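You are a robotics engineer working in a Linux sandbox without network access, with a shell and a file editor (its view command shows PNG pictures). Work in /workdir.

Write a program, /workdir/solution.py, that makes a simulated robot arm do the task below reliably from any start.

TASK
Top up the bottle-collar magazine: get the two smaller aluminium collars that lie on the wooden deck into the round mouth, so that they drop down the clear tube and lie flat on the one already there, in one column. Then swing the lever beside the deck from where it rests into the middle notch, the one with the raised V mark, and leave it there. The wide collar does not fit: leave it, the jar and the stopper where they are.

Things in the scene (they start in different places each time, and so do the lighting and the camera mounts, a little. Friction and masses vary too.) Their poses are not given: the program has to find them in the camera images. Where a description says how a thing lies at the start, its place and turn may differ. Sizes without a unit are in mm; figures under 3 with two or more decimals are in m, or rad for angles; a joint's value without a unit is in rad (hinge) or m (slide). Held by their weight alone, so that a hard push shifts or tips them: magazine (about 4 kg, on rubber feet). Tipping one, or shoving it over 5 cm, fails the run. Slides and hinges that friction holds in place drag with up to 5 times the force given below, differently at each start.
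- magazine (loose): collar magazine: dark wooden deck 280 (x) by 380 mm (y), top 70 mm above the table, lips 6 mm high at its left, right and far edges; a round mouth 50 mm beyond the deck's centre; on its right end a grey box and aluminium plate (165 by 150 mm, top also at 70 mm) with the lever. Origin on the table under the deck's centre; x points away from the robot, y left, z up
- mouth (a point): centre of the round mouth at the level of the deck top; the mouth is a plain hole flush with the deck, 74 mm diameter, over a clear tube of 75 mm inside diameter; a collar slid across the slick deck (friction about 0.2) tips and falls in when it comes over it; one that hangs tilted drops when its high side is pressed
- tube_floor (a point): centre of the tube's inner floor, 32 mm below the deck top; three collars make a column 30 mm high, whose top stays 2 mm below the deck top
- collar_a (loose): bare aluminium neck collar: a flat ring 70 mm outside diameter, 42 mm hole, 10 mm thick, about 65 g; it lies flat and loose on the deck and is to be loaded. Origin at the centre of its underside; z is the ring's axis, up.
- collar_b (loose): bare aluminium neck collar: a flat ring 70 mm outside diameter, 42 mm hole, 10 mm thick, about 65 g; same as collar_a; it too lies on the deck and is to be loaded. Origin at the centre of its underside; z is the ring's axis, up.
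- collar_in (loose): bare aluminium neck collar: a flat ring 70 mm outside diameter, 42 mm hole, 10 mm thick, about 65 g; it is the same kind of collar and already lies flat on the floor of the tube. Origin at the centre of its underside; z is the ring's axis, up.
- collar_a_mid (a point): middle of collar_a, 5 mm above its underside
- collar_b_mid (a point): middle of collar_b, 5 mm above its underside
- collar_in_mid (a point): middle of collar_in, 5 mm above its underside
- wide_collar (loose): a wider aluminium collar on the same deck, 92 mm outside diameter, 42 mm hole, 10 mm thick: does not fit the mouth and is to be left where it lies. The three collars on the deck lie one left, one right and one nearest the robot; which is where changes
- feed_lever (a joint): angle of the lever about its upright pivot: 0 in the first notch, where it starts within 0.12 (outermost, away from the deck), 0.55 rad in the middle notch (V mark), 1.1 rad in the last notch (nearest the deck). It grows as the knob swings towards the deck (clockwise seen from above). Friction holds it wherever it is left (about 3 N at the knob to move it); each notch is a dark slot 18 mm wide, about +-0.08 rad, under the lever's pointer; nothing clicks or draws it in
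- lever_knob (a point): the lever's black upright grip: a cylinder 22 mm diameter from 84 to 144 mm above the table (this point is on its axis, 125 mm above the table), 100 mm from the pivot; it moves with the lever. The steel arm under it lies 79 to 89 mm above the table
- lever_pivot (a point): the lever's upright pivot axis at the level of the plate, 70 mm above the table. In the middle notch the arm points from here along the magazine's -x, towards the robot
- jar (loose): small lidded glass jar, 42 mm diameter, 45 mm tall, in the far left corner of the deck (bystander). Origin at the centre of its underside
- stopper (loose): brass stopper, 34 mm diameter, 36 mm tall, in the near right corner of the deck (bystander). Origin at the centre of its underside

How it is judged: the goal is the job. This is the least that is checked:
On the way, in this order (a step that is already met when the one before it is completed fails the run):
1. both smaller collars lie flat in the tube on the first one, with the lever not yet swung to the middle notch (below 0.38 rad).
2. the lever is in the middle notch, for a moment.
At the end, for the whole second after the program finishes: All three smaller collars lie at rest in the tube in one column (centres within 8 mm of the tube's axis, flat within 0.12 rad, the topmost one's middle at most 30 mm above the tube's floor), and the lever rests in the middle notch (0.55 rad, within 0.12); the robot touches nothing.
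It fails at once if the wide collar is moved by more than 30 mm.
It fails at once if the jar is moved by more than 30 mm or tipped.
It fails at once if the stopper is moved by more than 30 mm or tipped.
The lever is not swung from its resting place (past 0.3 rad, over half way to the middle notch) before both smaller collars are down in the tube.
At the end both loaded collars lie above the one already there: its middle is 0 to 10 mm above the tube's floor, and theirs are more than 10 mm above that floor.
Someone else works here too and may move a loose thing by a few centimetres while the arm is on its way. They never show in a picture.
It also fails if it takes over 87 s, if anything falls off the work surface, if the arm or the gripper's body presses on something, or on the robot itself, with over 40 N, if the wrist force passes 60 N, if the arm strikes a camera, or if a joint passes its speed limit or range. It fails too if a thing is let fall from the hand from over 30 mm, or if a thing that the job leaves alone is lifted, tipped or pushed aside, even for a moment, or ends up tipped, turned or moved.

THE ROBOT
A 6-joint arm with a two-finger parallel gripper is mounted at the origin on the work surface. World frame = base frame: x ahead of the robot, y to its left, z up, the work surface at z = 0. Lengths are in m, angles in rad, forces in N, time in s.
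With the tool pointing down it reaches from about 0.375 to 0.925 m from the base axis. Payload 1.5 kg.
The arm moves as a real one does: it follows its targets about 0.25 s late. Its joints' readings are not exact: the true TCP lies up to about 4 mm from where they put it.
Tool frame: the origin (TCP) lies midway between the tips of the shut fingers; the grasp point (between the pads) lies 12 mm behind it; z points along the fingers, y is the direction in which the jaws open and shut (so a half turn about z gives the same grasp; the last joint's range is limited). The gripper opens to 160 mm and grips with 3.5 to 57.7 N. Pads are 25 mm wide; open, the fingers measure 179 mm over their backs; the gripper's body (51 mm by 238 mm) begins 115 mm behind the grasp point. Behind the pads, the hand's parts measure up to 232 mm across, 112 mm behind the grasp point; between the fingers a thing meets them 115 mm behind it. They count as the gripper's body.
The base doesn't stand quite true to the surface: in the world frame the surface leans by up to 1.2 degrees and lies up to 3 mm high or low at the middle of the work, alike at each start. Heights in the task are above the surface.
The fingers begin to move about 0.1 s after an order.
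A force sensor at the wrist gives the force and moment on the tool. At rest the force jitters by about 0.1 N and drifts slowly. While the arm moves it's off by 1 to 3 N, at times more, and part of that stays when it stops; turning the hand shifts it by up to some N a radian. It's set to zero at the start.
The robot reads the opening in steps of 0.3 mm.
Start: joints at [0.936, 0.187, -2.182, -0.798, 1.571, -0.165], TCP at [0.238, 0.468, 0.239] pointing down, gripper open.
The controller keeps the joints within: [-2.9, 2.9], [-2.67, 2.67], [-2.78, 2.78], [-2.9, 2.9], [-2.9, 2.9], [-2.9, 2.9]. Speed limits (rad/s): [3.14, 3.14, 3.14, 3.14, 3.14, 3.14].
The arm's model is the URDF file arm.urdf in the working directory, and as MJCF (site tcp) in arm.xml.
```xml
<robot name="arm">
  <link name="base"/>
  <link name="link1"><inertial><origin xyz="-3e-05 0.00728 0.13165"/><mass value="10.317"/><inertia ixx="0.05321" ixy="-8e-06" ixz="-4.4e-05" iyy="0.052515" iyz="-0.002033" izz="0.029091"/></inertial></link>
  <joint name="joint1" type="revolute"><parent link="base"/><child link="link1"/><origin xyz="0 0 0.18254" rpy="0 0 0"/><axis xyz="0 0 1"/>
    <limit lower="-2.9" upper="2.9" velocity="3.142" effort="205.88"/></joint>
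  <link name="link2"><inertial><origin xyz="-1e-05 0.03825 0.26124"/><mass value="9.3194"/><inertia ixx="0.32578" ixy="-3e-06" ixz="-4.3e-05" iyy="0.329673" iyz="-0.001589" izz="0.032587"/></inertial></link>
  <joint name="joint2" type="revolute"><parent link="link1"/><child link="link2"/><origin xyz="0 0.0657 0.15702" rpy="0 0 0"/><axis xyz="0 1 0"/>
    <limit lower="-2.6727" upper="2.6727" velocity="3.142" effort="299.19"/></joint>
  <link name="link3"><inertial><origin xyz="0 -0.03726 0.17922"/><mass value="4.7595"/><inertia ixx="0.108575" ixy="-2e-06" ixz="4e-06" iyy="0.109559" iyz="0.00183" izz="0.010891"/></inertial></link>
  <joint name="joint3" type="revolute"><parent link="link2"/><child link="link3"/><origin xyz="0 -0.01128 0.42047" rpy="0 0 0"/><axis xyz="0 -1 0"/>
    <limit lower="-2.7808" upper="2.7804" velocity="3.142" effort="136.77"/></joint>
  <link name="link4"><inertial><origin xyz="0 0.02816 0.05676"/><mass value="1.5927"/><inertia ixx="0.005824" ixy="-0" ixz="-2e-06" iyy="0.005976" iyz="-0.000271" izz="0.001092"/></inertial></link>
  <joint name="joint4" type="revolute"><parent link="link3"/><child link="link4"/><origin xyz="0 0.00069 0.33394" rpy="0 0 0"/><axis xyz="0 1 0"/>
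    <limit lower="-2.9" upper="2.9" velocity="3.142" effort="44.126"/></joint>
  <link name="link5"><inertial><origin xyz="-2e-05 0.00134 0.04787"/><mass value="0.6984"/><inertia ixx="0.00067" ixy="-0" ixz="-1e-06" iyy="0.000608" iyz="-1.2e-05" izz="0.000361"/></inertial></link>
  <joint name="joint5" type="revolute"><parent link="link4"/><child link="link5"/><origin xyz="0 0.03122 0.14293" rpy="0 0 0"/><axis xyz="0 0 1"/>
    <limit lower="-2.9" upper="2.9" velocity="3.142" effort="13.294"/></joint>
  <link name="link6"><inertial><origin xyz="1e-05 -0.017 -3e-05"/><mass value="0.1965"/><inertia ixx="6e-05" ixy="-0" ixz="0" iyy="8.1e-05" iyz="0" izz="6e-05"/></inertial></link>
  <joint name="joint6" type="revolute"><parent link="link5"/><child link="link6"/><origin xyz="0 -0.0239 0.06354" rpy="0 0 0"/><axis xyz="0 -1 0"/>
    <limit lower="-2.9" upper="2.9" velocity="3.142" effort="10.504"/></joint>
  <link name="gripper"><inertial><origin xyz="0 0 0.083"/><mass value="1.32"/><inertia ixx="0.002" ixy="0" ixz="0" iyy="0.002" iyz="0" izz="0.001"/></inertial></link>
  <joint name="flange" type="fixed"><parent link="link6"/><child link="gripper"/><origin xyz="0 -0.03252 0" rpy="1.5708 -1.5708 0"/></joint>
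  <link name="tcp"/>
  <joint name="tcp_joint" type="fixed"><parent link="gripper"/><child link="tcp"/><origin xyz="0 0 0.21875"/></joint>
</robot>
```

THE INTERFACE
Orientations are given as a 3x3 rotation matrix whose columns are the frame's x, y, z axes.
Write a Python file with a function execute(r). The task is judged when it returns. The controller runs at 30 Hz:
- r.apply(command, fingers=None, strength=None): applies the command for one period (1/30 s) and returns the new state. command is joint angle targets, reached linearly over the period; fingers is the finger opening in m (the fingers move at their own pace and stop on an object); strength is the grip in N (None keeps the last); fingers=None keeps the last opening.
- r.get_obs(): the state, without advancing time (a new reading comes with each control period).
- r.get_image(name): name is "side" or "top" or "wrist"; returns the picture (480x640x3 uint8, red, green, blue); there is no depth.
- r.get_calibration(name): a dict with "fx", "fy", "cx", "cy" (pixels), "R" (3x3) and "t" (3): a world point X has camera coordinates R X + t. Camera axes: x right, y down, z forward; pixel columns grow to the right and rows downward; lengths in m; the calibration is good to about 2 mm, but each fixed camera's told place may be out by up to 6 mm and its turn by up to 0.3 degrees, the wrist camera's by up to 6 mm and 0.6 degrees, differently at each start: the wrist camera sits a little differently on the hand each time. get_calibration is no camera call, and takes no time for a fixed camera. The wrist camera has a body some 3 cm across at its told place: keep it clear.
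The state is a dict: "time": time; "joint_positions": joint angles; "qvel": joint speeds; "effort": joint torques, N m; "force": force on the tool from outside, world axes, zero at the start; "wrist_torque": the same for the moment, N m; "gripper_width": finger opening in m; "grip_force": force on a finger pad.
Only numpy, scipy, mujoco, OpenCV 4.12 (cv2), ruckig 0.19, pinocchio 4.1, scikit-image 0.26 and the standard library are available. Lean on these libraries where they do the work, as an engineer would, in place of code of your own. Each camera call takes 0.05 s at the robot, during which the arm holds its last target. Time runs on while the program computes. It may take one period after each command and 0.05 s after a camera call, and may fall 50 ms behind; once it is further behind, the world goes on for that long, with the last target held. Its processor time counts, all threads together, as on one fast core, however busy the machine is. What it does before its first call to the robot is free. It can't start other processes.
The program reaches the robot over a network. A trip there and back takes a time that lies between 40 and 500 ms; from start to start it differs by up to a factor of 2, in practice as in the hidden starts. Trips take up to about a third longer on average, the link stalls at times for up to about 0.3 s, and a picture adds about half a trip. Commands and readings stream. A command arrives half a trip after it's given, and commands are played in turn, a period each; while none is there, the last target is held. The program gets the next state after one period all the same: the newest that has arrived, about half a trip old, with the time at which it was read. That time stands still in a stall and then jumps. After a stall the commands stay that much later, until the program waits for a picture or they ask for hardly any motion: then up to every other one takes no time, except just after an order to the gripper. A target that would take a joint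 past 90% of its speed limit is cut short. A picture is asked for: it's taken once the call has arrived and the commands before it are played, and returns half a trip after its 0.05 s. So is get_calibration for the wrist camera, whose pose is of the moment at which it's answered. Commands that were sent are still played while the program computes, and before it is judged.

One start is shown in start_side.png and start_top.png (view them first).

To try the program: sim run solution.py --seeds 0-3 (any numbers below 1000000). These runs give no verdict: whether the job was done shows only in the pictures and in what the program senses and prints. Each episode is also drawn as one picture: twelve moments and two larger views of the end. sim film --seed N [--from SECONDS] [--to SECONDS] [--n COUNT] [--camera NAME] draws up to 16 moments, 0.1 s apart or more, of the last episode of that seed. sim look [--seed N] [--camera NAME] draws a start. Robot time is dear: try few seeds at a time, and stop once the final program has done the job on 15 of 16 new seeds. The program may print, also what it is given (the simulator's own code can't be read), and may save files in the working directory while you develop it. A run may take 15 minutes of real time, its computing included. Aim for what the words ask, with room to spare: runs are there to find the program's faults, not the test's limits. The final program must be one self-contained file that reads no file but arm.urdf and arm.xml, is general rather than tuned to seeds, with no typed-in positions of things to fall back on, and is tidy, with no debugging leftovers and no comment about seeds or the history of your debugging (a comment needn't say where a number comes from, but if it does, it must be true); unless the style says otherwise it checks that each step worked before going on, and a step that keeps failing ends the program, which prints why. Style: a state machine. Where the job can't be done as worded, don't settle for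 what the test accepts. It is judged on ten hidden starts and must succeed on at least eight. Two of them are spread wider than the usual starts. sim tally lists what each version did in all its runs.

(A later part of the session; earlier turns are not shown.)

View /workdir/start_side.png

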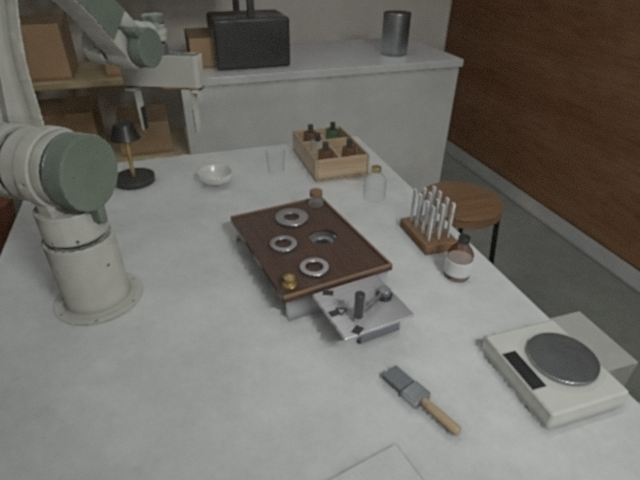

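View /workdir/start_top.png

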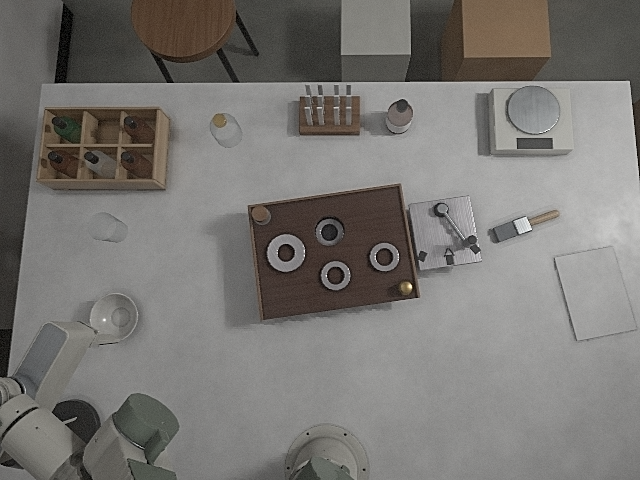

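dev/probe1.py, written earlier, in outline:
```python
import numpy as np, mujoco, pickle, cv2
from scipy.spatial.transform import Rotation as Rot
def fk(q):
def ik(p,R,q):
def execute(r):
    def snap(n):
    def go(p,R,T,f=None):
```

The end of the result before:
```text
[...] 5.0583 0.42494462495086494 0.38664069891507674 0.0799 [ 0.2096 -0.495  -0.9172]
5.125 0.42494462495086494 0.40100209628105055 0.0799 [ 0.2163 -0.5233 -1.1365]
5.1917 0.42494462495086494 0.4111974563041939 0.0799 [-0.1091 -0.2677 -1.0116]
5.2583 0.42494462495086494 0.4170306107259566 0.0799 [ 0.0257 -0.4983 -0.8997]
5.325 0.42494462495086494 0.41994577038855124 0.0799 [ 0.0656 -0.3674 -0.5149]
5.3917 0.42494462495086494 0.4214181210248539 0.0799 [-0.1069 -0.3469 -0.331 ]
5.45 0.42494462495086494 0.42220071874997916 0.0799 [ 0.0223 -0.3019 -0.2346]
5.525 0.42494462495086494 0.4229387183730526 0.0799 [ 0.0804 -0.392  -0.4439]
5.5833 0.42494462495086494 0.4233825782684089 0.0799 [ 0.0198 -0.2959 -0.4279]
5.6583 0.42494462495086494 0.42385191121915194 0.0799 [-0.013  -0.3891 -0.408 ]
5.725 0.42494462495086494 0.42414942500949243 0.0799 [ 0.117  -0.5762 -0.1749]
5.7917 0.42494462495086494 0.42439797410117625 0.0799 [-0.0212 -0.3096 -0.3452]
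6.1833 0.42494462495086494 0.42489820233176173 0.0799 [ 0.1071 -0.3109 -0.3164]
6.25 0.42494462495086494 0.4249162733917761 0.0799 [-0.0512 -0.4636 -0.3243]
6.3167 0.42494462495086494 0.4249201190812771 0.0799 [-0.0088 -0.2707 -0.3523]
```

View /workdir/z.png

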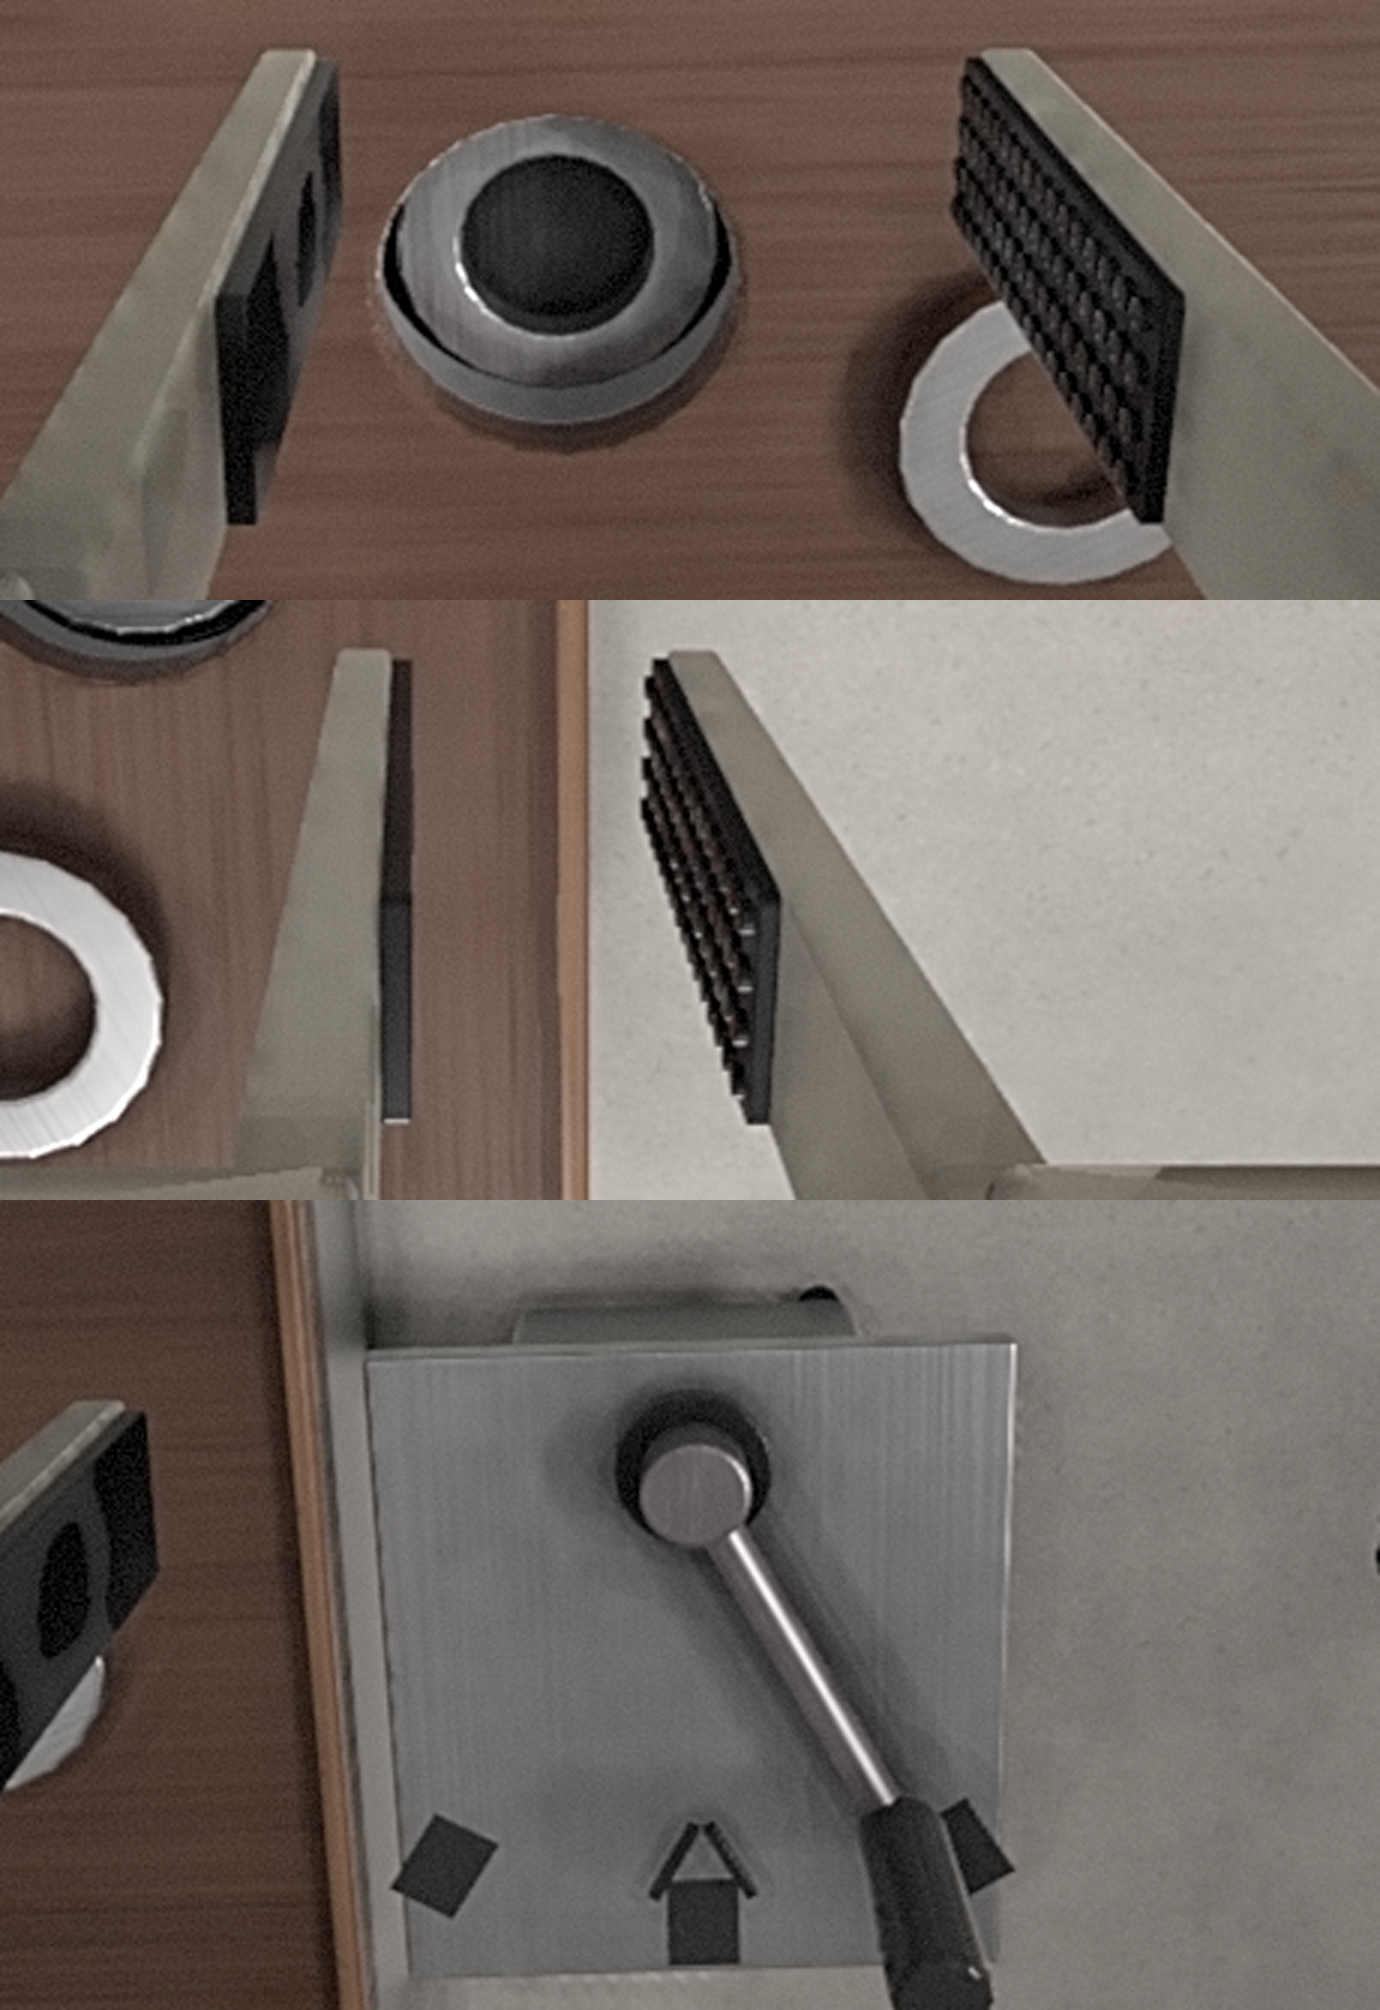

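```bash
cd /workdir; cat > dev/a1.py <<'E'
import pickle,cv2,numpy as np,sys
sys.path.insert(0,'dev')
from probe1 import *
np.set_printoptions(precision=4,suppress=True,linewidth=150)
s,l=pickle.load(open('data/p1.pkl','rb'))
for x in s:
    if x[0]!='wrist':continue
    p,R=fk(x[3]['joint_positions']);c=x[2]
    print(R.T@(-c['R'].T@c['t']-p)*1000,Rot.from_matrix(R.T@c['R'].T).as_rotvec(),c['fx'])
# straightness
im=s[5][1].astype(float);g=im[...,2]
xs=np.arange(120,630,5);ys=[]
for x in xs:
    pr=im[:,x-2:x+3,0].mean(1);d_=-np.gradient(pr);y0=int(226-(x-120)*13/510)
    k=y0-6+np.argmax(d_[y0-6:y0+10]);a,b,c=d_[k-1:k+2];ys.append(k+.5*(a-c)/(a-2*b+c))
print(np.polyfit((xs-320)/320,ys,2))
im=s[9][1].astype(float);ys=np.arange(5,475,5);xs=[]
for y in ys:
    pr=im[y-2:y+3,:,2].mean(0);d_=-np.gradient(pr);k=290+np.argmax(d_[290:340]);a,b,c=d_[k-1:k+2];xs.append(k+.5*(a-c)/(a-2*b+c))
print(np.polyfit((ys-240)/240,xs,2))
im=s[10][1].astype(float)
def ch(im):
    im=im.astype(np.float32);return (im[...,0]-im[...,2])/(im.sum(2)+15)
f=lambda a:cv2.resize(a,None,fx=4,fy=4,interpolation=cv2.INTER_CUBIC)
a=[np.clip(f(ch(s[4][1])[280:430,250:410])*1000+60,0,255),f(s[4][1][280:430,250:410,2])*1.5]
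b=[np.clip(f(ch(s[8][1])[150:300,140:300])*1000+60,0,255),f(s[8][1][150:300,140:300,2])*1.5]
cv2.imwrite('z.png',np.vstack([np.hstack(a),np.hstack(b)]).clip(0,255).astype(np.uint8))
E
python dev/a1.py
```

View /workdir/z.png

```text
[  77.8253  -12.7427 -200.2516] [-0.193  -0.1919  1.5628] 531.9601083502594
[  77.8245  -12.7444 -200.2508] [-0.193  -0.1919  1.5628] 531.9601083502594
[  77.8268  -12.7382 -200.256 ] [-0.193  -0.1919  1.5628] 531.9601083502594
[  77.8252  -12.743  -200.2571] [-0.193  -0.1919  1.5628] 531.9601083502594
[  77.8236  -12.74   -200.253 ] [-0.1929 -0.1919  1.5628] 531.9601083502594
[  77.8302  -12.7416 -200.2664] [-0.1929 -0.1919  1.5628] 531.9601083502594
[  77.8253  -12.7382 -200.2598] [-0.193  -0.1919  1.5628] 531.9601083502594
[ -0.2388  -8.8075 224.0259]
[  0.6827   6.394  311.9729]
```

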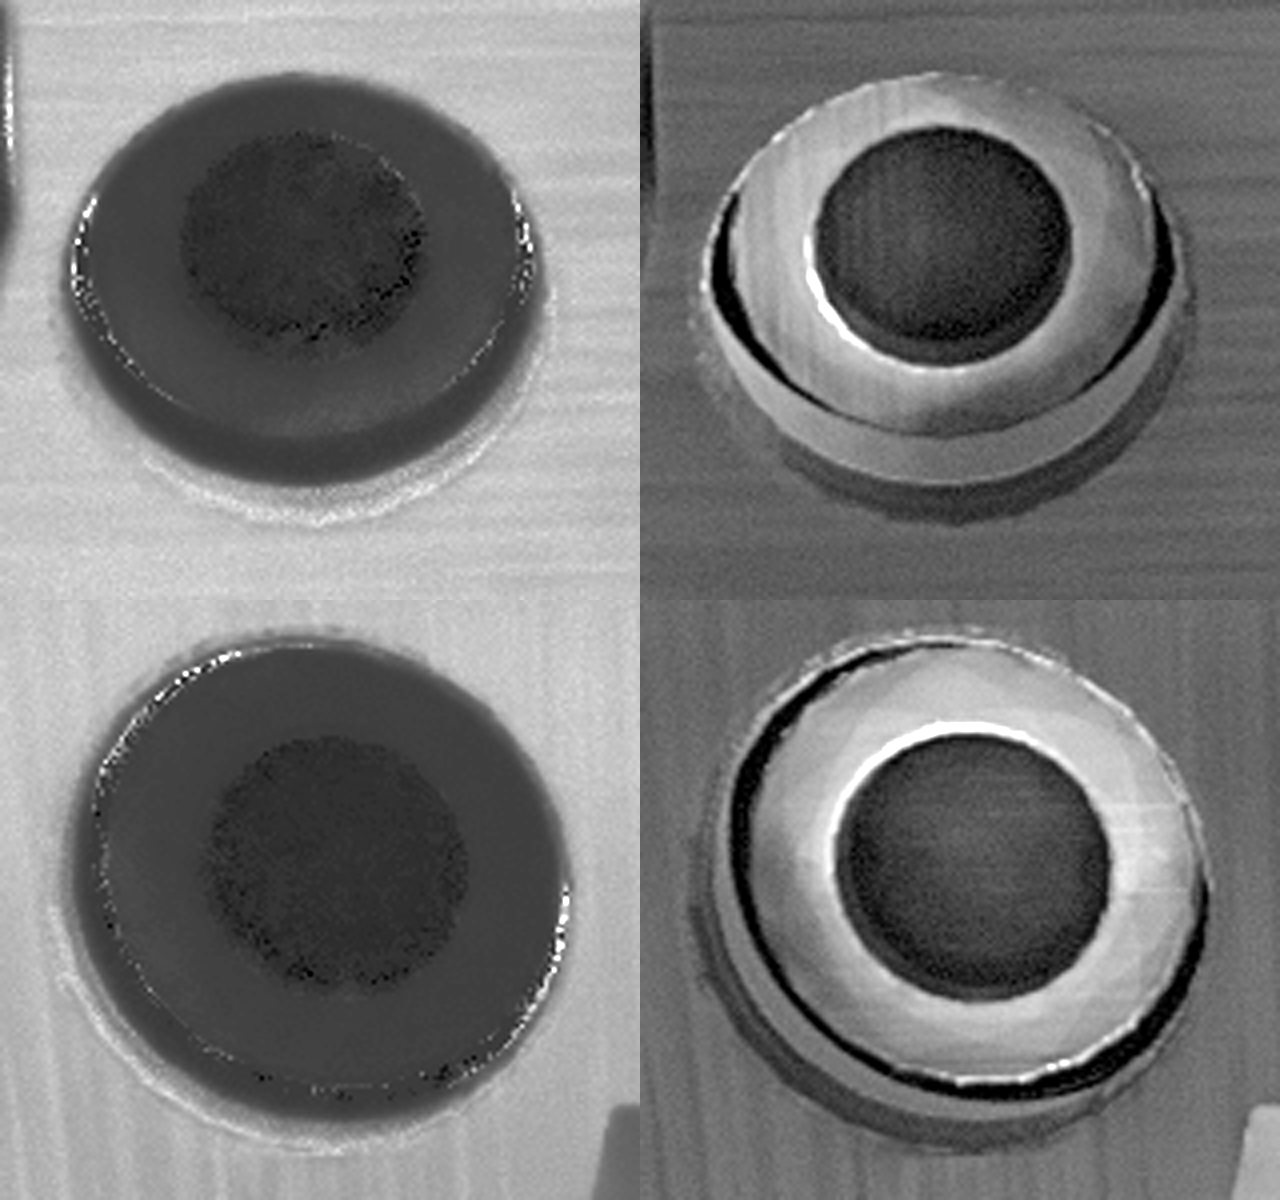

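```bash
cd /workdir; cat > dev/a2.py <<'E'
import pickle,cv2,numpy as np,sys
sys.path.insert(0,'dev')
from probe1 import fk,Rot
from scipy.optimize import least_squares
from scipy.ndimage import map_coordinates,gaussian_filter1d
np.set_printoptions(precision=4,suppress=True,linewidth=150)
s,l=pickle.load(open('data/p1.pkl','rb'))
W=[x for x in s if x[0]=='wrist'][1:]
c=W[0][2];p,R=fk(W[0][3]['joint_positions']);C0=R.T@(-c['R'].T@c['t']-p);Q0=R.T@c['R'].T
def proj(X,m,k1=0,fs=1):
    Q=Rot.from_rotvec(m[3:6]).as_matrix()@Q0;Y=(X-C0-m[:3])@Q;u=Y[:,:2]/Y[:,2:];u=u*(1+k1*(u**2).sum(1,keepdims=True))
    return u*c['fx']*fs+[c['cx'],c['cy']]
def edges(ch,uv,uv2,reach):
    t=uv2-uv;t/=np.linalg.norm(t,axis=1,keepdims=True);n=np.c_[t[:,1],-t[:,0]]
    o=np.arange(-reach-2,reach+2.01,.5)
    pr=0
    for a in(-1.5,0,1.5):
        P=uv[:,None]+a*t[:,None]+o[None,:,None]*n[:,None];pr=pr+map_coordinates(ch,[P[...,1],P[...,0]],order=1,mode='nearest')/3
    g=gaussian_filter1d(pr,1.5,axis=1,order=1);k=np.argmax(g[:,4:-4],1)+4;i=np.arange(len(k))
    a,b,cc=g[i,k-1],g[i,k],g[i,k+1];off=o[k]+.5*np.clip(.5*(a-cc)/(a-2*b+cc-1e-9),-1,1)
    return uv+off[:,None]*n,n,b*2
def seg(a,b,n=20):
    a,b=np.array(a),np.array(b);P=a+np.linspace(.1,.9,n)[:,None]*(b-a);return P,P+(b-a)*1e-3
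def pads(w,g):
    t,L,xf=g;y=w/2+t
    S=[seg([xf,-y,-L],[xf,-y,0]),seg([-.0125,-y,-L],[xf,-y,-L]),seg([xf,y,0],[xf,y,-L]),seg([xf,y,-L],[-.0125,y,-L])]
    return np.vstack([a for a,b in S]),np.vstack([b for a,b in S])
# hand picked corners for a first guess
px=np.array([[212.3,357.7],[535,358],[216,434.3],[527.7,434],[245.7,279.5],[467,279]])
def f(x):
    t,L=x[3:];y=.04+t;h=.0125
    return (proj(np.array([[h,-y,-L],[h,y,-L],[-h,-y,-L],[-h,y,-L],[h,-y,0],[h,y,0]]),np.r_[x[:3],0,0,0])-px).ravel()
r=least_squares(f,[0,0,0,.003,.04]);print(r.x*1000,r.fun)
x=np.r_[r.x[:3],0,0,0,r.x[3:],0]
use=[W[i] for i in(0,1,3,4,5)]
for reach in(8,4,2):
    E=[]
    for w in use:
        P,P2=pads(w[3]['gripper_width'],np.r_[x[6:8],.0125]);e=edges(w[1].mean(2),proj(P,x,x[8]),proj(P2,x,x[8]),reach);E.append(e)
    def f(x):
        return np.concatenate([((proj(pads(w[3]['gripper_width'],np.r_[x[6:8],.0125])[0],x,x[8])-e[0])*e[1]).sum(1)*(e[2]>5) for w,e in zip(use,E)]+[[(x[7]-r.x[4])*1e4]])
    rr=least_squares(f,x,loss='cauchy',f_scale=.4,x_scale=.001);x=rr.x;print(x*1000,np.median(abs(rr.fun)))
print(rr.fun[:-1].reshape(5,4,20).mean(2))
out=[]
for w,e in list(zip(use,E))[:3]:
    im=cv2.resize(w[1][...,::-1],None,fx=2,fy=2,interpolation=cv2.INTER_CUBIC)
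    for u in proj(pads(w[3]['gripper_width'],np.r_[x[6:8],.0125])[0],x,x[8]):cv2.circle(im,tuple(np.round(u*2+.5).astype(int)),1,(0,0,255),-1)
    out.append(im[520:900])
cv2.imwrite('z.png',np.vstack(out))
E
python dev/a2.py
```

View /workdir/z.png

```text
[  6.2381  -2.5823 -12.8003   6.8062  72.0324] [-0.2802  0.615  -0.0104  0.0664  0.1819 -0.0637 -0.7757 -0.0286  0.1532 -0.6046  1.0995 -0.2565]
[ 0.1764 -1.6315 12.7699 -4.4008  0.3716  0.7924  2.815  59.3142 -5.3231] 0.08194695193301932
[ 0.1071 -1.639  -0.0677 -4.241   0.3626  0.1029  2.7727 72.0324  5.6228] 0.09180344307484378
[ 0.1279 -1.6529  0.0627 -4.4242  0.0474  0.2004  2.7602 72.0324  3.5028] 0.09042112424092648
[[ 0.0653  0.0896 -0.0504  0.1121]
 [ 0.0801  0.0455  0.1404  0.0988]
 [ 0.1581 -0.1615 -0.1135 -0.0825]
 [-0.1596 -0.1123 -0.3578  0.075 ]
 [ 0.0223  0.0018 -0.0843  0.    ]]
```

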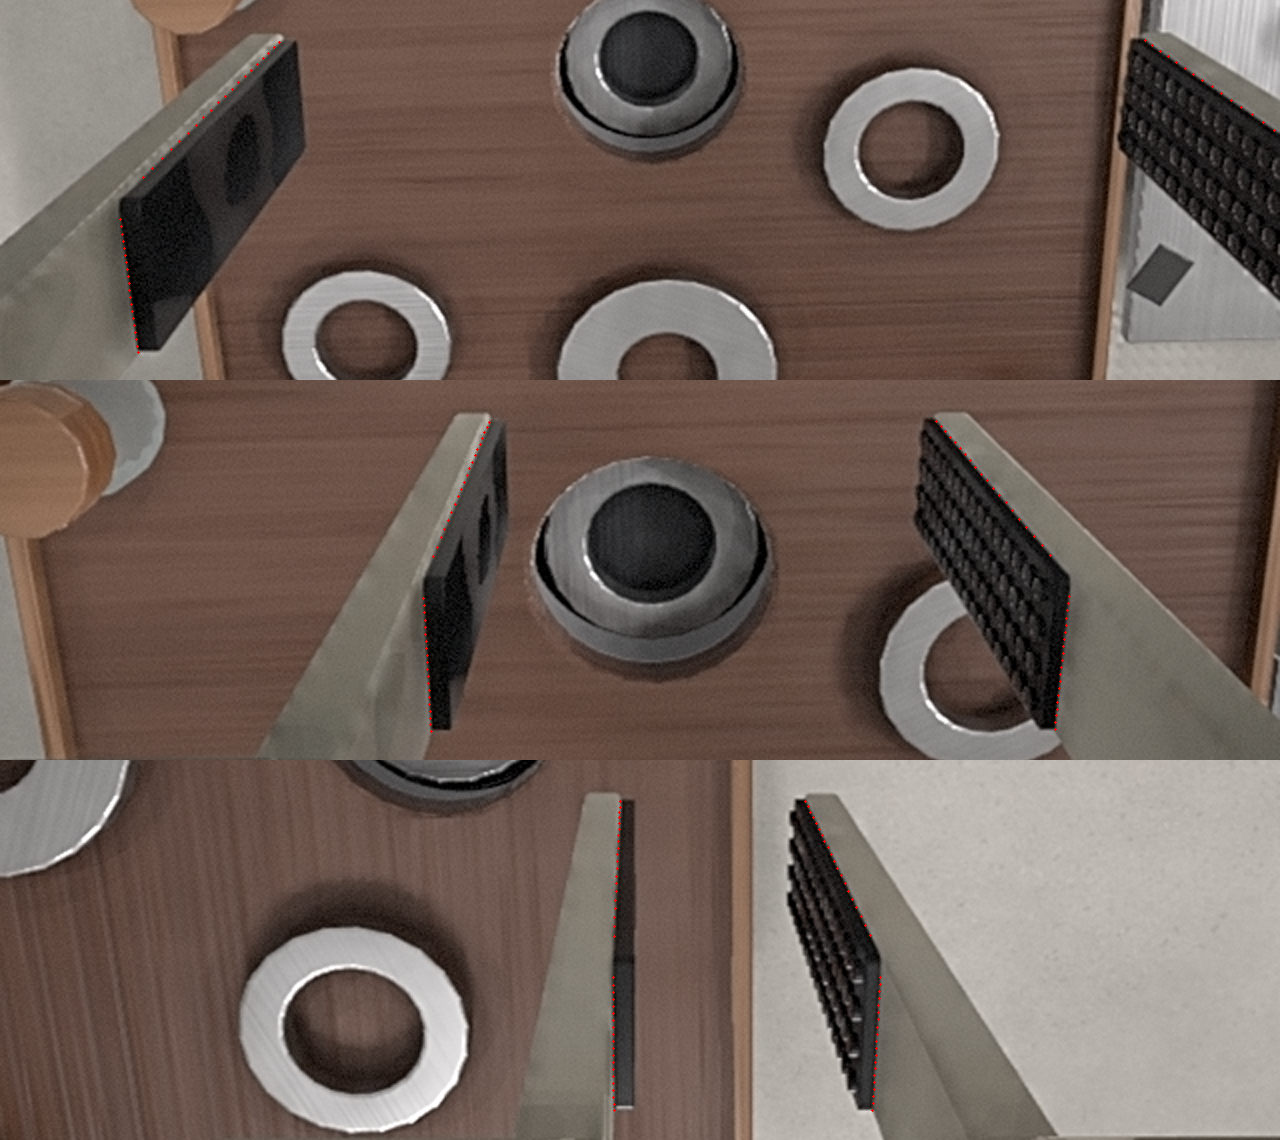

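```bash
cd /workdir; cat >> dev/a2.py <<'E'
def ray(u,v):
    Q=Rot.from_rotvec(x[3:6]).as_matrix()@Q0;return C0+x[:3],Q@[(u-c['cx'])/c['fx'],(v-c['cy'])/c['fx'],1]
def vedge(im,u,v,sg):
    e=edges(im.astype(float),np.array([[u,v]],float),np.array([[u-sg,v]],float),4);return e[0][0,1]
im=W[3][1]
for name,u,v,sg,im_ in(('steel tip',301,277,1,im[...,2]),('steel tip R',409,277,-1,im[...,2]),('pad tip',314,280,-1,im[...,0]),('pad rear top',432,434,1,im[...,0])):
    vv=vedge(im_,u,v,sg);o,dd=ray(u,vv);print(name,vv,'at x=12.5',(o+dd*(.0125-o[0])/dd[0])*1e3,'at z=-L',(o+dd*(-x[7]-o[2])/dd[2])*1e3)
for u,v,y in((151.5,335,-.08),(311,277,-.0178),(293,277.5,None)):
    o,dd=ray(u,v)
    if y:print((o+dd*(y-o[1])/dd[1])*1e3)
    print((o+dd*(.0125-o[0])/dd[0])*1e3)
o,dd=ray(260,440);print('back upper',(o+dd*(.0125-o[0])/dd[0])*1e3)
# rings, mouth
def circ(cn,r,sg,n=72):
    a=np.linspace(0,2*np.pi,n,endpoint=False);f=lambda a:cn+r*np.c_[np.cos(a),np.sin(a),0*a];return f(a),f(a+sg*1e-3)
def fit(w,uv,z,model,ch,extra=[]):
    p,R=fk(w[3]['joint_positions']);o,dd=ray(*uv);o=p+R@o;dd=R@dd;X=np.r_[o+dd*(z-o[2])/dd[2],extra]
    pr=lambda P:proj((P-p)@R,x)
    for reach in(10,5,2,2):
        P,P2=model(X,o);e=edges(ch,pr(P),pr(P2),reach)
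        rr=least_squares(lambda X:((pr(model(X,o)[0])-e[0])*e[1]).sum(1),X,loss='cauchy',f_scale=.5,x_scale=.001);X=rr.x
    print(X*1e3,np.median(abs(rr.fun)),np.median(e[2]))
def ring(X,o,ro=.035):
    b=X[3] if len(X)>3 else 0
    A=circ(X[:3],ro+b,1);B=circ(X[:3],.021-b,-1);return np.vstack([A[0],B[0]]),np.vstack([A[1],B[1]])
def mouth(X,o):
    P,P2=circ(X[:3],.037,-1);far=((P-X[:3])[:,:2]*(P-o)[:,:2]).sum(1)>0;dz=np.outer(far,[0,0,-(X[3] if len(X)>3 else .008)]);return P+dz,P2+dz
for ex in([],[0]):
  print('ring')
  for i,uv in((0,(455,334)),(2,(497,402)),(3,(177,394)),(4,(539,70))):fit(W[i],uv,.08,ring,W[i][1][...,2].astype(float),ex)
  fit(W[0],(183,432),.08,ring,W[0][1][...,2].astype(float),ex)
for ex in([],[.008]):
  print('mouth')
  for i,uv in((0,(324,296)),(1,(326,354)),(3,(218,223)),(4,(467,257))):fit(W[i],uv,.07,mouth,W[i][1][...,0]*1.-W[i][1][...,2],ex)
print('in')
for i,uv in((0,(324,290)),(1,(326,342)),(3,(223,216)),(4,(459,249))):fit(W[i],uv,.048,ring,W[i][1][...,2]*1.)
E
python dev/a2.py | tail -n +10
```

```text
steel tip 275.9652666825785 at x=12.5 [ 12.5    -21.2102  -1.7129] at z=-L [ 35.6897 -18.7964 -72.0324]
steel tip R 276.3293250535322 at x=12.5 [12.5    21.0065 -2.4696] at z=-L [ 35.528    8.5505 -72.0324]
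pad tip 279.4332730100192 at x=12.5 [ 12.5    -16.0861  -5.9893] at z=-L [ 34.7591 -15.5118 -72.0324]
pad rear top 434.372008026818 at x=12.5 [  12.5       8.717  -104.8089] at z=-L [ -9.9923  16.6602 -72.0324]
[-10.1389 -80.      -6.4876]
[ 12.5    -63.1405 -56.2674]
[  0.5909 -17.8     32.8501]
[ 12.5    -17.2762  -3.0239]
[ 12.5    -24.2577  -3.5881]
back upper [  12.5     -26.1768 -106.4678]
ring
[468.4985 -44.8989  76.8669] 0.27663494158802243 52.98099633464793
[467.9633 -44.9729  77.9537] 0.480919841442929 44.50452721111096
[468.6532 -45.2871  77.6329] 0.6161355767306771 57.89520278306735
[467.8493 -44.1962  76.5186] 0.6350482307096772 42.26451253137874
[381.7134 177.8603  78.0679] 0.36422251999171884 51.481924050668624
ring
[468.8317 -44.6853  77.5983  -0.2123] 0.12773581274635118 53.26615579669729
[468.4656 -44.6943  78.6059  -0.3198] 0.13010079886007297 44.526697539889646
[469.1226 -44.3871  79.1359  -0.3805] 0.12495220212784074 58.597597991269055
[468.6512 -44.1545  78.5936  -0.3795] 0.1550943588840628 42.58812467829554
[382.3227 177.711   78.9933  -0.3121] 0.1589396769934931 51.24427374312288
mouth
[499.6071  59.564   74.9729] 0.4430452429605102 6.444711120818479
[497.294   60.1738  68.2332] 0.2580134089753836 5.533942421359112
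[498.8525  62.1258  83.1053] 0.7149160419283509 5.099280713223452
[497.3871  59.6866  69.4978] 0.23453886495429804 5.214614861335052
mouth
[494.991   59.1966  57.7001  -5.6421] 0.33314329747020904 6.191022938897102
[498.7533  60.2009  72.3549   9.8911] 0.1775224895780173 5.45966900651676
[497.2403  59.9723  64.7832  -4.7139] 0.19547302482024148 5.02780138096537
[497.6601  59.3816  71.0664   8.7988] 0.262125132375719 5.213985400495073
in
[495.9416  59.74    44.5873] 0.37381727515361796 37.59937851402335
[496.8095  60.0862  48.0803] 0.523531909672103 34.93442916572671
[496.8408  60.3413  47.9464] 0.3509153785786945 38.133292231653556
[496.5572  60.0414  47.4413] 0.556152106912134 35.48865157885146
```

```bash
cd /workdir; cat >> dev/a2.py <<'E'
w=W[5];p,R=fk(w[3]['joint_positions'])
gx,gy=np.meshgrid(np.arange(.58,.33,-.0003),np.arange(-.12,-.34,-.0003),indexing='ij')
uv=proj((np.c_[gx.ravel(),gy.ravel(),np.full(gx.size,.0686)]-p)@R,x).reshape(*gx.shape,2).astype(np.float32)
cv2.imwrite('z.png',cv2.remap(w[1][...,::-1].copy(),uv[...,0],uv[...,1],cv2.INTER_CUBIC));print('cam',p+R@(C0+x[:3]))
from probe1 import ik
for z in(.06,.13,.32):
  for r_ in(.39,.38,.37,.35,.33):
    o=[]
    for lean in(0,.05,.1,.15,.2):
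        o.append(ik(np.array([r_,0,z]),Rot.from_euler('y',lean).as_matrix()@np.diag([1,-1,-1.]),[-.1,.2,-2.5,-1.1,1.57,0])[2])
    print(z,r_,np.array(o))
E
python dev/a2.py | tail -n 16; for s in $(seq 4 19); do sim look --seed $s --camera top >/dev/null; done; python -c "
import cv2
i=[cv2.imread(f'pics/look_{k}.png')[70:400,110:530] for k in range(5,21)]
cv2.imwrite('z2.png',cv2.vconcat([cv2.hconcat(i[k:k+4]) for k in (0,4,8,12)]))"
```

View /workdir/z.png

View /workdir/z2.png

```text
cam [ 0.648  -0.2056  0.4202]
0.06 0.39 [-2.7362 -2.6916 -2.645  -2.597  -2.5479]
0.06 0.38 [-2.7687 -2.7233 -2.6762 -2.6278 -2.5783]
0.06 0.37 [-2.802  -2.7556 -2.7077 -2.6587 -2.6088]
0.06 0.35 [-2.872  -2.8224 -2.7721 -2.7214 -2.6704]
0.06 0.33 [-2.951  -2.8943 -2.8396 -2.786  -2.7331]
0.13 0.39 [-2.6991 -2.6474 -2.5956 -2.5438 -2.4919]
0.13 0.38 [-2.7289 -2.6763 -2.624  -2.5719 -2.52  ]
0.13 0.37 [-2.7588 -2.7053 -2.6524 -2.6    -2.5478]
0.13 0.35 [-2.8196 -2.7635 -2.7091 -2.6557 -2.6031]
0.13 0.33 [-2.8825 -2.8225 -2.7658 -2.7111 -2.6578]
0.32 0.39 [-2.3273 -2.2781 -2.2292 -2.1803 -2.1316]
0.32 0.38 [-2.3444 -2.2959 -2.2476 -2.1994 -2.1515]
0.32 0.37 [-2.3607 -2.3129 -2.2653 -2.2179 -2.1707]
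0.32 0.35 [-2.391  -2.3447 -2.2987 -2.2528 -2.2072]
0.32 0.33 [-2.4178 -2.3733 -2.3291 -2.285  -2.2411]
```

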